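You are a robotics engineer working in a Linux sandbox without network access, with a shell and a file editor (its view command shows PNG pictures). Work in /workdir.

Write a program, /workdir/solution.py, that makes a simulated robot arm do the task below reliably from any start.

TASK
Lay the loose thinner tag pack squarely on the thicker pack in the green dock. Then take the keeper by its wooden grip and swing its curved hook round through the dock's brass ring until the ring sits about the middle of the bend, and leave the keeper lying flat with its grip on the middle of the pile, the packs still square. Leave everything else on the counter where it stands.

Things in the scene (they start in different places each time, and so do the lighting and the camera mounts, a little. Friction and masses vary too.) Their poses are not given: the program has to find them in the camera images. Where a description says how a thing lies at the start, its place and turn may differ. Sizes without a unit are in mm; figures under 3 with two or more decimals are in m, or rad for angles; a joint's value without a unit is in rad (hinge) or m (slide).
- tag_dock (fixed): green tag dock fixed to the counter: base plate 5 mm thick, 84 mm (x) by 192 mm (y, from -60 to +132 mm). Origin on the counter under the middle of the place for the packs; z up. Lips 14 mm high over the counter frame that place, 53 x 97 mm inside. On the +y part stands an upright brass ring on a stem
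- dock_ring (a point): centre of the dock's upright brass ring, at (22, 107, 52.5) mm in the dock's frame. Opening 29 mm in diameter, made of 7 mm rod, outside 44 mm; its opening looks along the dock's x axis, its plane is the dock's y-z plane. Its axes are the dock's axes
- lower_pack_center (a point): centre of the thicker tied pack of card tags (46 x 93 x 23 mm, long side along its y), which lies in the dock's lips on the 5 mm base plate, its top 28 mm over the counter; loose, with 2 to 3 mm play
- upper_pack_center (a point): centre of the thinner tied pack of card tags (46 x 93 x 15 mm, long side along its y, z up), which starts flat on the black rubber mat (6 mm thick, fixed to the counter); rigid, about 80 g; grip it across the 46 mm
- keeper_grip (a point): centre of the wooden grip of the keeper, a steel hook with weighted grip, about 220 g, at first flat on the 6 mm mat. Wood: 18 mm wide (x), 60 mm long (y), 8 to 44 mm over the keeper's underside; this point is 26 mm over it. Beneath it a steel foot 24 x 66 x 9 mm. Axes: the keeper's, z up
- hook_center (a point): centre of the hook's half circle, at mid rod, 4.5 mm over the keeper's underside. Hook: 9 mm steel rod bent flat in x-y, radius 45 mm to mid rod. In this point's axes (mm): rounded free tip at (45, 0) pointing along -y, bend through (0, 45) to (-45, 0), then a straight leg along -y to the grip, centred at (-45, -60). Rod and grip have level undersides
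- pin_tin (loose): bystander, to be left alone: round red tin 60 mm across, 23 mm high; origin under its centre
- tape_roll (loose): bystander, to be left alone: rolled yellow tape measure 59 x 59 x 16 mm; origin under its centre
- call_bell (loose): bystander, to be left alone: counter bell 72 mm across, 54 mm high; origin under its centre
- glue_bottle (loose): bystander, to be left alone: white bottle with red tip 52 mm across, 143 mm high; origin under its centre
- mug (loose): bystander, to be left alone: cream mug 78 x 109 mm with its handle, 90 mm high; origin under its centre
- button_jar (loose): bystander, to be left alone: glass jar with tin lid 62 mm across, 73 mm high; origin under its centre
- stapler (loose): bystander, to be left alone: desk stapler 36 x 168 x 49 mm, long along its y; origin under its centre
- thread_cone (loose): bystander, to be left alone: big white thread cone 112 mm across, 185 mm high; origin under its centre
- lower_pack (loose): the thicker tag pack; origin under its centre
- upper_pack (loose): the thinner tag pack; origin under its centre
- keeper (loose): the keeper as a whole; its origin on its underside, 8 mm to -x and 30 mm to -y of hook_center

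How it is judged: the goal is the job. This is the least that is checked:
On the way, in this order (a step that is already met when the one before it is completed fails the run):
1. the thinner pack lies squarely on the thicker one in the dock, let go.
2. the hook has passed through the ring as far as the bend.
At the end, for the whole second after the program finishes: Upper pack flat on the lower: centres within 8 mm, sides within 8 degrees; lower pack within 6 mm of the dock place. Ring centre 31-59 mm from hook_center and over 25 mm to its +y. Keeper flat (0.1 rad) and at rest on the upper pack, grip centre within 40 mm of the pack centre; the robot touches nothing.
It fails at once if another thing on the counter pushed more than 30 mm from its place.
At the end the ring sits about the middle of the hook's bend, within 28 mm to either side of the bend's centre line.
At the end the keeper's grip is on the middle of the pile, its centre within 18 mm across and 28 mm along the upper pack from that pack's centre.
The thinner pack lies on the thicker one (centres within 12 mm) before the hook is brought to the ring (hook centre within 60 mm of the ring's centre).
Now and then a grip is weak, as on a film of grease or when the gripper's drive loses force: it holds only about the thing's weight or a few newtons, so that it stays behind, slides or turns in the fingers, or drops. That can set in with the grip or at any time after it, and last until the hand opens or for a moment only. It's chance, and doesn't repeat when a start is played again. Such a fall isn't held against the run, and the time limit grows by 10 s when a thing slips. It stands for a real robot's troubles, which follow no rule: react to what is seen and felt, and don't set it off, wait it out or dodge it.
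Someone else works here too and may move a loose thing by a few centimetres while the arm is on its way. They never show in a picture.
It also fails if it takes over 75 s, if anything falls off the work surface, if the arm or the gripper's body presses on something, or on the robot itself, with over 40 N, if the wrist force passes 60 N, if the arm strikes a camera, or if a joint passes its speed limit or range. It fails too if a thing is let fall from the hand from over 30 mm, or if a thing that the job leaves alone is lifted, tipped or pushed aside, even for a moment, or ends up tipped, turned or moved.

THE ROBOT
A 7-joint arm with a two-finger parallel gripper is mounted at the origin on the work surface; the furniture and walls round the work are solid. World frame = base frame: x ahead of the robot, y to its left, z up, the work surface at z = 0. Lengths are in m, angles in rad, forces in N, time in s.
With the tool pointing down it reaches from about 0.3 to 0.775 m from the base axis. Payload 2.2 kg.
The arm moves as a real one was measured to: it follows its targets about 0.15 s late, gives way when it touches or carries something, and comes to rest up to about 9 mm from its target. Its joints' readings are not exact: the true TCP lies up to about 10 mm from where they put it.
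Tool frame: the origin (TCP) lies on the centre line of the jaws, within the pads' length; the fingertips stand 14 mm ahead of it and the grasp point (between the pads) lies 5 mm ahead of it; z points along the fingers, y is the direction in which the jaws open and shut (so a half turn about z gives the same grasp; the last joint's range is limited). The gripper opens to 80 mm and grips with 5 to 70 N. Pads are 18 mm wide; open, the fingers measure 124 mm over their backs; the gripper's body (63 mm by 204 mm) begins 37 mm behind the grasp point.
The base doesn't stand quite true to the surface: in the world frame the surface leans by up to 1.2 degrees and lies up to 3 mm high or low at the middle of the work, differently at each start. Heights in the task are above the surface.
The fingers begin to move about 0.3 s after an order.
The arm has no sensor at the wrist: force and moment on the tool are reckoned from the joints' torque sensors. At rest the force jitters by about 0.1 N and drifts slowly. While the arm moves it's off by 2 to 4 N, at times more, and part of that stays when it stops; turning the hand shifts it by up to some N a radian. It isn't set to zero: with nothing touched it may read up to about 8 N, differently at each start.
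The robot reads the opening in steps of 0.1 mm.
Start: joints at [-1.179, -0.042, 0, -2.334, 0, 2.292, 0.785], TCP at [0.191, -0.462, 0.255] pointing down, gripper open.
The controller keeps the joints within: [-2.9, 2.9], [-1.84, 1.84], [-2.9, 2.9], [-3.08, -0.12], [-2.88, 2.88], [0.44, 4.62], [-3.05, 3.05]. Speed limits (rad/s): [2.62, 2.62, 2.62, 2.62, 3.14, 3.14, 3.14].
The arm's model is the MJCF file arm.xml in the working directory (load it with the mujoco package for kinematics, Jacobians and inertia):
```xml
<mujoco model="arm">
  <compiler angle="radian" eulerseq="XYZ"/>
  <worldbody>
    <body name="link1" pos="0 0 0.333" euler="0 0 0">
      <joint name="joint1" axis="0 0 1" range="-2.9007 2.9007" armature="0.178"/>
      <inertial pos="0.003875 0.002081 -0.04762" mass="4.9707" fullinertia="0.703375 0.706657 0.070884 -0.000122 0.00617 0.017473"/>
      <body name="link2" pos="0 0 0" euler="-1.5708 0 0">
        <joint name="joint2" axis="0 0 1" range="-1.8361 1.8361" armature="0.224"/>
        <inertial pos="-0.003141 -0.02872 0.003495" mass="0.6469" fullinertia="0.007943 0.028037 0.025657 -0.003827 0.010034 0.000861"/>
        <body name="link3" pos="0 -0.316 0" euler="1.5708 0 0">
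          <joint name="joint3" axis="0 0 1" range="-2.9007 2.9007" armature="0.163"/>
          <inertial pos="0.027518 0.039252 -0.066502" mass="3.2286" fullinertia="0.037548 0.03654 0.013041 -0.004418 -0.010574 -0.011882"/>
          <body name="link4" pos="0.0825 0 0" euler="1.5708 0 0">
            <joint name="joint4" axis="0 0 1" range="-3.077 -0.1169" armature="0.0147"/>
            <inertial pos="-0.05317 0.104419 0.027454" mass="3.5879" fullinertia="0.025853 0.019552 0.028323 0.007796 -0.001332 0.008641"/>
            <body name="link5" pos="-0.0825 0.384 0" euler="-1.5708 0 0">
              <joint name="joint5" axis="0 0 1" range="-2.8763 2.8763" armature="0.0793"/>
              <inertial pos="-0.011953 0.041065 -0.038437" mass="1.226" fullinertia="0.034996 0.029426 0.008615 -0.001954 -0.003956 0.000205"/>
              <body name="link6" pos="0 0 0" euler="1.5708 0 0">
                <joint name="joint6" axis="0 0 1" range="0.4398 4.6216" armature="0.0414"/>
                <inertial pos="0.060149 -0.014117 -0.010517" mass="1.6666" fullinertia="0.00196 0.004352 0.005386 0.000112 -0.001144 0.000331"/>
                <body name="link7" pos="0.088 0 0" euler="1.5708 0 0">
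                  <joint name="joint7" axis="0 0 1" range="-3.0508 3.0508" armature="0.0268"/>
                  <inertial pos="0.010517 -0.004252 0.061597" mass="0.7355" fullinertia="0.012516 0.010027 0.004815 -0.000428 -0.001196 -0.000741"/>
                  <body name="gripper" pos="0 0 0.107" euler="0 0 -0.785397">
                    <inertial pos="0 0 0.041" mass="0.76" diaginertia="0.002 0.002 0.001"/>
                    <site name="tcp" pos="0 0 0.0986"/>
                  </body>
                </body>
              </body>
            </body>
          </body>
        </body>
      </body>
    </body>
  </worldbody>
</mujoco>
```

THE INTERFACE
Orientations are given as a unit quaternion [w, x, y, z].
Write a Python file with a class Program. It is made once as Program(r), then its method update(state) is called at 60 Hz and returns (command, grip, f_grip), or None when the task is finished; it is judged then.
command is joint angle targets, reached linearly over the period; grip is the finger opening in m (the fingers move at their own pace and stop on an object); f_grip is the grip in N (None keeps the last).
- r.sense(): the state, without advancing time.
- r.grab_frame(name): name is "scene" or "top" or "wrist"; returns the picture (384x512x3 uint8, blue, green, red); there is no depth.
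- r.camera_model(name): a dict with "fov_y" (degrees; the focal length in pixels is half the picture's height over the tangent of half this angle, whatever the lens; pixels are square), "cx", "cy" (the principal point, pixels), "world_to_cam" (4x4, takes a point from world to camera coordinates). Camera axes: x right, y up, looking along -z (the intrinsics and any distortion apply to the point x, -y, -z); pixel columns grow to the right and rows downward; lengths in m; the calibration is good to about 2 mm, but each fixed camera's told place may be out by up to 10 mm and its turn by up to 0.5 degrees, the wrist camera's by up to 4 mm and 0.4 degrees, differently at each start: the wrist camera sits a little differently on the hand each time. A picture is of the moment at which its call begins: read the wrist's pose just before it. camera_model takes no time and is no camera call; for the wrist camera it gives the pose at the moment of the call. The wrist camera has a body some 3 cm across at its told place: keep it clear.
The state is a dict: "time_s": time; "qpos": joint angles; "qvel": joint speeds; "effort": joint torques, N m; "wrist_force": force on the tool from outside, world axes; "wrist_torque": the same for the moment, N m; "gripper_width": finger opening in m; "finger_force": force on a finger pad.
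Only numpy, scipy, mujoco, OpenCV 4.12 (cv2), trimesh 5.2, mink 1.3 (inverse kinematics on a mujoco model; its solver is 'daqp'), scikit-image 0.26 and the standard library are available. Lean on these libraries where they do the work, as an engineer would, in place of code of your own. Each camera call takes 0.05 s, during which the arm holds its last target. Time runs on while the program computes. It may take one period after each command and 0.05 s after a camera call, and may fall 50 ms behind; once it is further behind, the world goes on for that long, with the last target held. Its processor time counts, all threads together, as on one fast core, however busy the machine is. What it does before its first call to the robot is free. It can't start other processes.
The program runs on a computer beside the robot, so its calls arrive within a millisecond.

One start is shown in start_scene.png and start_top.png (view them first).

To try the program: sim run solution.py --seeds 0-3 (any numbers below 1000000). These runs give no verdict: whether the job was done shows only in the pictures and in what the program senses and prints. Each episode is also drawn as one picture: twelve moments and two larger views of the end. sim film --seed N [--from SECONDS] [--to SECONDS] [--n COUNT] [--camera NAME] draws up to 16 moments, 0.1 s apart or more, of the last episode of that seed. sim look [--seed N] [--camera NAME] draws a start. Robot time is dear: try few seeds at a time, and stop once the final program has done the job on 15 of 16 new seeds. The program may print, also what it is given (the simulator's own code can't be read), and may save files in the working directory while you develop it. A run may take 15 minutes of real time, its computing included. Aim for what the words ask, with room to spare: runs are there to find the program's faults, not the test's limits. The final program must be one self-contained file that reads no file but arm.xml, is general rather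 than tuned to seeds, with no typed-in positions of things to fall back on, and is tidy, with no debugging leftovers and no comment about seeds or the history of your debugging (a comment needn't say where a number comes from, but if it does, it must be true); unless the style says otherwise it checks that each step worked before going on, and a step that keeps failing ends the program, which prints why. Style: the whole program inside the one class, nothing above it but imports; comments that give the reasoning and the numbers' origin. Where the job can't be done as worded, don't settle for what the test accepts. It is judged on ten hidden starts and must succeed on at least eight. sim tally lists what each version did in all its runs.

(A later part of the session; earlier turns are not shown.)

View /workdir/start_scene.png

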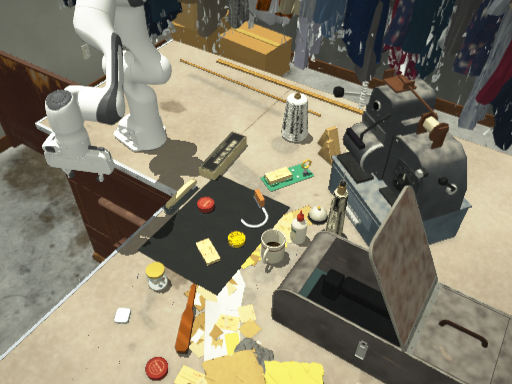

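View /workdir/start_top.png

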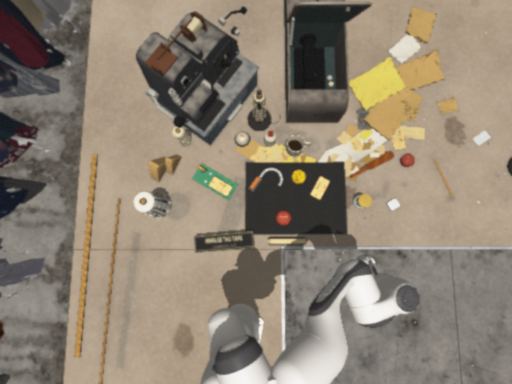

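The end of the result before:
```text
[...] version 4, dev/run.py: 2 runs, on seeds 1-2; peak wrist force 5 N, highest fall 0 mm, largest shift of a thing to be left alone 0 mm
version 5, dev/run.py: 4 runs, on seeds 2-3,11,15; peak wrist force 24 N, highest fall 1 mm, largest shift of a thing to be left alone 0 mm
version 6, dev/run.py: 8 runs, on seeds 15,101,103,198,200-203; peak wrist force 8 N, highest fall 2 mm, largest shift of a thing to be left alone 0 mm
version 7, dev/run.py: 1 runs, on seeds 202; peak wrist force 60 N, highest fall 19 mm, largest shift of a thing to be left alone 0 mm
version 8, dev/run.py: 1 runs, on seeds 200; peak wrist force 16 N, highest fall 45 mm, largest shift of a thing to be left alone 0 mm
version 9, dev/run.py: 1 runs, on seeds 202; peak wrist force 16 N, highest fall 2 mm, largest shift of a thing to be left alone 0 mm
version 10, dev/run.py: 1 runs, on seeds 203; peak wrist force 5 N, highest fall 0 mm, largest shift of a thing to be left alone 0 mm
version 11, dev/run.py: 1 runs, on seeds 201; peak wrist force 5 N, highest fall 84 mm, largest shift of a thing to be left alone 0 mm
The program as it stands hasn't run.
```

```bash
cd /workdir && sed -n 278,545p dev/head.py; cat dev/dbg.py
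```

```text
        keeper = self.locate(view, "keeper")
        if keeper is None:
            self.lost.add("keeper")
            raise self.Trouble("the keeper is not to be seen on the pile")
        ring = self.apply(inv(keeper) @ self.pose["dock"], self.RING) - self.HOOK_CENTRE
        grip = self.apply(inv(self.pose["upper"]) @ keeper, self.GRIP)
        lean = self.tilt(inv(self.pose["dock"]) @ keeper)
        self.say(f"ring at {np.round(1000 * ring, 1)} mm from the hook's centre, grip at "
                 f"{np.round(1000 * grip[:2], 1)} mm on the pile, keeper leans {lean:.3f} rad")
        # About two thirds of what the task allows.
        if self.threaded() is None or abs(ring[0]) > 0.018 or np.any(np.abs(grip[:2]) > (0.012, 0.018)) or lean > 0.07:
            raise self.Trouble("the keeper does not lie as it should")

    def keeper_on_dock(self):
        """Whether any of the keeper is over the dock's plate."""
        points = self.apply(inv(self.pose["dock"]) @ self.pose["keeper"], self.body_points("keeper"))
        return np.any(np.all(np.abs(points - self.PLATE_CENTRE)[:, :2] < self.PLATE_SIZE[:2] / 2 + 0.004, axis=1))

    def clear_keeper_away(self):
        yield from self.find("keeper")
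        yield from self.pick("keeper")
        yield from self.set_aside()

    def recover(self):
        """Get back to an empty, open hand above everything."""
        for _ in range(3):
            try:
                if self.load and self.load.fresh:
                    yield from self.put_down(self.load.origin)
                elif self.load:
                    yield from self.set_aside()
                self.opening = max(self.opening, min(self.state["gripper_width"] + 0.02, 0.08))
                yield from self.wait(0.5)
                yield from self.rise(min(self.target[2] + 0.03, self.LOOK_HEIGHT), speed=0.07, guard=15)
                yield from self.rise(self.LOOK_HEIGHT)
                return
            except self.Trouble as trouble:
                self.say(f"trouble while recovering: {trouble}")
        raise self.GiveUp("the hand cannot be freed")

    # ------------------------------------------------------------------ handling

    def find(self, name):
        """Bring the wrist camera over a thing and measure its pose."""
        for attempt in range(3):
            T = self.pose[name]
            if name in self.lost:
                # The hand keeps its turn, and looks from higher up with each try.
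                hand = self.upright(self.hand(), 0.22 + 0.07 * attempt)
                hand[:2, 3] = T[:2, 3] + 0.025 * attempt * hand[:2, 0]
            else:
                hand = self.upright(self.plan_grasp(name, T).hand, self.LOOK_HEIGHT)
            yield from self.travel(hand)
            view = yield from self.look()
            if self.locate(view, name, 0.08 + 0.06 * (attempt + (name in self.lost))) is not None:
                for other in {"tin", "tape"} & set(self.bystanders):
                    seen, match = self.search(view, other, self.bystanders[other], 0.05, self.pose["dock"][2, 3])
                    if match > 0.75:
                        self.bystanders[other] = seen[:2, 3]
                return
            self.lost.add(name)
        raise self.GiveUp(f"the {name} is nowhere to be seen")

    def pick(self, name, endwise=False):
        # Someone may move the thing meanwhile, so go on only once two looks agree.
        for _ in range(4):
            before = self.pose[name]
            grasp = self.plan_grasp(name, before, endwise)
            if grasp.gap < -0.006:
                raise self.Trouble(f"there is no room for the hand at the {name}")
            self.opening = grasp.opening
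            hover = grasp.hand @ self.frame((0, 0, self.HOVER))
            if abs(self.coordinates(hover)[3] - self.target[3]) > 0.35 or norm((hover - self.hand())[:2, 3]) > 0.03:
                yield from self.travel(self.upright(hover, max(self.LOOK_HEIGHT, hover[2, 3])))
            yield from self.move(hover, speed=0.2, guard=15)
            now = self.locate((yield from self.look()), name)
            if now is None:
                raise self.Trouble(f"the {name} is no longer under the hand")
            if norm((now - before)[:3, 3]) < 0.008 and abs(self.wrap(self.heading(now) - self.heading(before))) < 0.08:
                break
        else:
            raise self.Trouble(f"the {name} does not keep still")
        hand = now @ inv(before) @ grasp.hand
        yield from self.move(hand @ self.frame((0, 0, 0.03)), speed=0.1, guard=10)
        yield from self.settle(0.002)
        try:
            yield from self.move(hand, speed=0.06, guard=8)
            yield from self.settle(0.0015, guard=8)
        except self.Trouble:
            # Fingertips that meet the surface a little early are deep enough; others stand on something.
            if norm((self.hand() - hand)[:3, 3]) > 0.006:
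                raise
        seen = self.locate((yield from self.look()), name, 0.0)
        if seen is None or norm((seen - now)[:3, 3]) > 0.008:
            raise self.Trouble(f"the {name} is not between the fingers")

        self.opening, self.trimming = 0.0, False
        for tick in range(90):
            yield
            if tick > 24 and self.state["finger_force"] > 0.4 * self.GRIP_FORCE:
                break
        yield from self.wait(0.1)
        self.trimming = True
        width = self.state["gripper_width"]
        if abs(width - grasp.width) > 0.004 or self.state["finger_force"] < 0.3 * self.GRIP_FORCE:
            self.opening = grasp.opening
            raise self.Trouble(f"bad grip on the {name}: {1000 * width:.1f} mm, {self.state['finger_force']:.0f} N")
        self.load = SimpleNamespace(name=name, held=inv(self.hand()) @ seen, width=width,
                                    opening=grasp.opening, origin=seen, fresh=True)
        self.load.held[1, 3] -= self.apply(self.load.held, grasp.point)[1] - self.jaw_offset
        self.load.gripped = self.load.held
        self.lost.discard(name)
        # A short lift shows whether the grip holds while a fall is still harmless.
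        in_ring = name == "keeper" and self.threaded() is not None
        yield from self.rise(self.target[2] + (0.004 if in_ring else 0.02), speed=0.07, guard=12)
        self.check_load((yield from self.look()))
        if self.state["finger_force"] < 0.5 * self.GRIP_FORCE:
            raise self.Trouble(f"the grip on the {name} has weakened to {self.state['finger_force']:.0f} N")
        self.load.fresh = False
        self.jaw_offset = np.clip(self.apply(self.load.held, grasp.point)[1], -0.005, 0.005)

    def check_load(self, view, lenient=False):
        """Measure the held thing's pose in the hand anew; too much slip calls for a fresh grip."""
        load, hand = self.load, self.hand()
        ignore = self.clutter(view, load.name)
        best, quality = self.fit(view, load.name, hand @ load.held, (0.004, 0.002, 0.02, 0.03), ignore,
                                 (10, 6, 4, 3), least=0.12)
        if quality < self.GOOD_FIT[load.name]:
            # Between flat pads a thing can only slide down and turn about the jaws' axis; or it never left.
            guesses = [hand @ self.frame((0, 0, -0.005 - sag), pitch=pitch) @ self.frame((0, 0, 0.005)) @ load.gripped
                       for pitch, sag in product(np.radians([0, 6, 12, 20, 28, 36, 45, -8, -16, -25]), (0.0, 0.007, 0.014))]
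            if load.fresh:
                guesses.append(load.origin)
            # The camera tells a turn from a slide only faintly, so a slip must fit clearly better.
            needed = quality + 0.07
            for guess in guesses:
                T, q = self.fit(view, load.name, guess, (0.005, 0.004, 0.06, 0.02), ignore, least=0.12)
                if q > needed and (inv(hand) @ T @ inv(load.gripped))[2, 3] < 0.003:
                    best, quality, needed = T, q, q
        if quality < 0.4:
            raise self.Trouble(f"the {load.name} is not seen in the hand")
        load.held, self.pose[load.name] = inv(hand) @ best, best
        slip = load.held @ inv(load.gripped)
        if self.tilt(slip) > (0.7 if lenient else 0.1) or norm(slip[:3, 3]) > (0.03 if lenient else 0.007):
            raise self.Trouble(f"the {load.name} slid {1000 * norm(slip[:3, 3]):.0f} mm "
                               f"and turned {np.degrees(self.tilt(slip)):.0f} deg in the fingers")

    def hand_for(self, thing_pose):
        return thing_pose @ inv(self.load.held)

    def carry(self, goal):
        """Bring the load over its goal, as low as is safe: the lower, the gentler a fall."""
        hand = self.hand_for(goal)
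        ends = np.array([self.target, self.coordinates(hand)])
        points = np.r_[self.hand_points(self.load.width), self.apply(self.load.held, self.body_points(self.load.name))]
        obstacles = self.obstacles(self.load.name, self.pose["dock"][2, 3])
        # 70 mm clears the bell and the stapler, which are not looked for; the keeper gets 25 mm more,
        # since its hook droops if the grip weakens.
        lowest = (0.095 if self.load.name == "keeper" else 0.07) - self.load.held[2, 3] + self.pose["dock"][2, 3]
        for height in lowest + np.arange(0, 0.12, 0.015):
            ends[:, 2] = height
            swept = np.vstack([self.apply(self.frame(c[:3], *c[3:]), points) for c in np.linspace(*ends, 24)])
            if self.clearances(swept, obstacles).min() > 0.02:
                break
        # Near the ring the load could catch on it, so it rises slowly enough for the guard to act.
        at_ring = self.load.name == "keeper" and self.keeper_on_dock()
        yield from self.rise(height, *((0.06, 10) if at_ring else ()))
        hand[2, 3] = height
        yield from self.move(hand, speed=0.35, spin=2.2)

    def put_down(self, goal, doubt=0.006):
        """Lower the load until it is felt to rest at `goal`, whose height is good to `doubt`, and let go."""
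        hand = self.hand_for(goal)
        try:
            yield from self.move(self.raised(hand, doubt), speed=0.08, guard=8)
            yield from self.settle(0.001, guard=8)
            # A weak grip slides instead of pushing; then the move's end, well past the goal, stops it.
            touch, self.trimming = self.force[2] + 3.5, False
            yield from self.move(self.raised(hand, -0.008 - doubt), speed=0.018, until=lambda: self.force[2] > touch)
        except self.Trouble:
            # A load that has slipped meets its support early; from so low it may still be let go.
            if not self.load or self.hand()[2, 3] > hand[2, 3] + 0.022:
                raise
        finally:
            self.trimming = True
        # Take most of the push off, so that the hand does not spring when it lets go.
        self.target = self.coordinates(self.frame((*self.target[:2], self.hand()[2, 3] - 0.001), *self.target[3:]))
        self.solver.update(self.q)
        self.q, self.trimming = self.solve(self.target), False
        self.pose[self.load.name] = self.hand() @ self.load.held
        self.opening, self.load = self.load.opening, None
        yield from self.wait(0.6)
        self.trimming = True
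        yield from self.rise(self.target[2] + 0.04, speed=0.12)

    def set_aside(self):
        """Lay the load on a free place on the mat, first swinging the hook out of the ring if it is in."""
        name = self.load.name
        self.pose[name] = self.hand() @ self.load.held
        along = self.threaded() if name == "keeper" else None
        if along is not None:
            yield from self.swing(along, [s for s in self.STOPS[::-1] if s < along - 0.008])
        goal = self.free_place(name)
        if norm((goal - self.pose[name])[:2, 3]) > 0.015 or abs(self.wrap(
                self.heading(goal) - self.heading(self.pose[name]))) > 0.1:
            yield from self.carry(goal)
        yield from self.put_down(goal, doubt=0.012)

    # ------------------------------------------------------------------ room for the hand

    def hand_points(self, opening):
        """Points on the undersides of the fingers, the body and the camera, in the hand's frame."""
        # From the description: fingers 22 mm thick at most (their tips look thinner), body 63 x 204 mm.
        side = opening / 2
        fingers = [(x, s * y, z) for x in (-0.01, 0.01) for s in (-1, 1)
                   for y, z in ((side, -0.014), (side + 0.014, -0.014), (side + 0.022, 0.005))]
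        body = product(np.linspace(-0.0315, 0.0315, 4), np.linspace(-0.102, 0.102, 11), (0.032, 0.07))
        camera = product((0.055, 0.075, 0.095), (-0.037, -0.017, 0.003), (0.06,))
        return np.array([*fingers, *body, *camera])

    def body_points(self, name):
        """Points round a loose thing's underside, in its own frame."""
        if name == "upper":
            return np.array(list(product((-0.023, 0, 0.023), np.linspace(-0.0465, 0.0465, 5), (0.0,))))
        foot = list(product((-0.012, 0.012), (-0.033, 0, 0.033), (0.0,)))
        return np.r_[foot, self.hook_point(np.linspace(0, 0.16, 12)) - (0, 0, 0.0045)]

    def obstacles(self, but, floor):
        """All that the hand and its load must avoid, as upright cylinders: x, y, radius, top, certainty."""
        rows = [(*place, self.BYSTANDERS[name][3], floor + self.BYSTANDERS[name][4], 1.0)
                for name, place in self.bystanders.items()]
        if "mug" in self.bystanders:   # its handle may point anywhere within 70 mm
            rows.append((*self.bystanders["mug"], 0.07, floor + 0.08, 0.2))
        tops = [("dock", self.RING + (0, y, 0.022), 0.009) for y in (-0.014, 0, 0.014)]
        tops += [("dock", (0, y, 0.028), 0.026) for y in (-0.025, 0, 0.025)]
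        tops += [("upper", (0, y, 0.015), 0.026) for y in (-0.025, 0, 0.025)]
        tops += [("keeper", (0, y, 0.044), 0.012) for y in (-0.021, 0, 0.021)]
        tops += [("keeper", point + (0, 0, 0.0045), 0.007) for point in self.hook_point(np.linspace(0, 0.16, 12))]
        for name, point, radius in tops:
            if name != but:
                x, y, z = self.apply(self.pose[name], point)
                rows.append((x, y, radius, z, 0.5))
        return np.array(rows)

    @staticmethod
    def clearances(points, obstacles):
        beside = norm(points[:, None, :2] - obstacles[:, :2], axis=2) - obstacles[:, 2]
        return np.maximum(beside, points[:, None, 2] - obstacles[:, 3]).min(0)

    def plan_grasp(self, name, T, endwise=False):
        """The grasp nearest the ideal one that leaves the hand room; `gap` is its room to the bystanders."""
        quarter = np.pi / 2
        if name == "upper":
            # Fingertips 4.5 mm over the underside; off centre or leaning only for want of room.
            width, height, ideal = 0.046, 0.0135, 0.0
            options = product(np.arange(-3, 4) * 0.009, (quarter, -quarter), (0.0, -0.35), (0.068, 0.058))
        elif endwise:
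            width, height, ideal = 0.060, 0.027, 0.0
            options = product((0.0,), (0.0, np.pi), (0.0,), (0.08,))
        else:
            # Camera over the hook, and the pads near the hook's end of the wood, towards the centre of mass.
            width, height, ideal = 0.018, 0.025, 0.016
            options = product(ideal - np.arange(5) * 0.008, (quarter,), (0.0,), (0.044, 0.034))
        obstacles = self.obstacles(name, min(T[2, 3] - self.MAT, self.pose["dock"][2, 3] + 0.01))
        grasps = []
        for along, yaw, lean, opening in options:
            point = np.array([0.0, along, height - 0.008 * lean])
            hand = T @ self.frame(point, yaw, lean) @ self.frame((0, -self.jaw_offset, 0.005))


Base = Program
class Program(Base):
    def __init__(s, r):
        super().__init__(r); s.fr=[]; s.log=[]
    def snap(s,name):
        c=s.r.camera_model(name);im=s.r.grab_frame(name)
        import sys
        tag=sys._getframe(2).f_code.co_name
        s.fr.append(dict(n=name,im=im,c=c,tag='%s %.1f'%(tag,s.state['time_s']),H=s.hand(),fits=[],w=s.state['gripper_width']))
        return s.make_view(im,c)
    def fit(s,view,name,guess,slack,*a,**k):
        T,q=super().fit(view,name,guess,slack,*a,**k)
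        if view is not s.top: s.fr[-1]['fits'].append((name,guess.copy(),T.copy(),q,s.project(view,s.outline(view,name,T)[0])))
        return T,q
    def update(s,st):
        import pickle,time,traceback
        try: out=super().update(st)
        except Exception: print(traceback.format_exc()); out=None
        if out is not None: s.log.append(dict(st,q=s.q.copy(),trim=s.trim.copy(),target=s.target.copy(),H=s.hand() if len(s.log)%3==0 else None,open=s.opening))
        if out is None or 73.5<st['time_s']<73.52: s.dump()
        return out
    def dump(s):
        import pickle,os,time
        if not hasattr(s,'fn'): s.fn='data/r%05d_%d.pk'%(time.time()%1e5,s.fr[0]['im'].sum()%97);print(s.fn)
        pickle.dump((s.fr,s.log),open(s.fn,'wb'))
    def say(s,t):
        super().say(t)
        if 'recovering' in t: s.dump()
```

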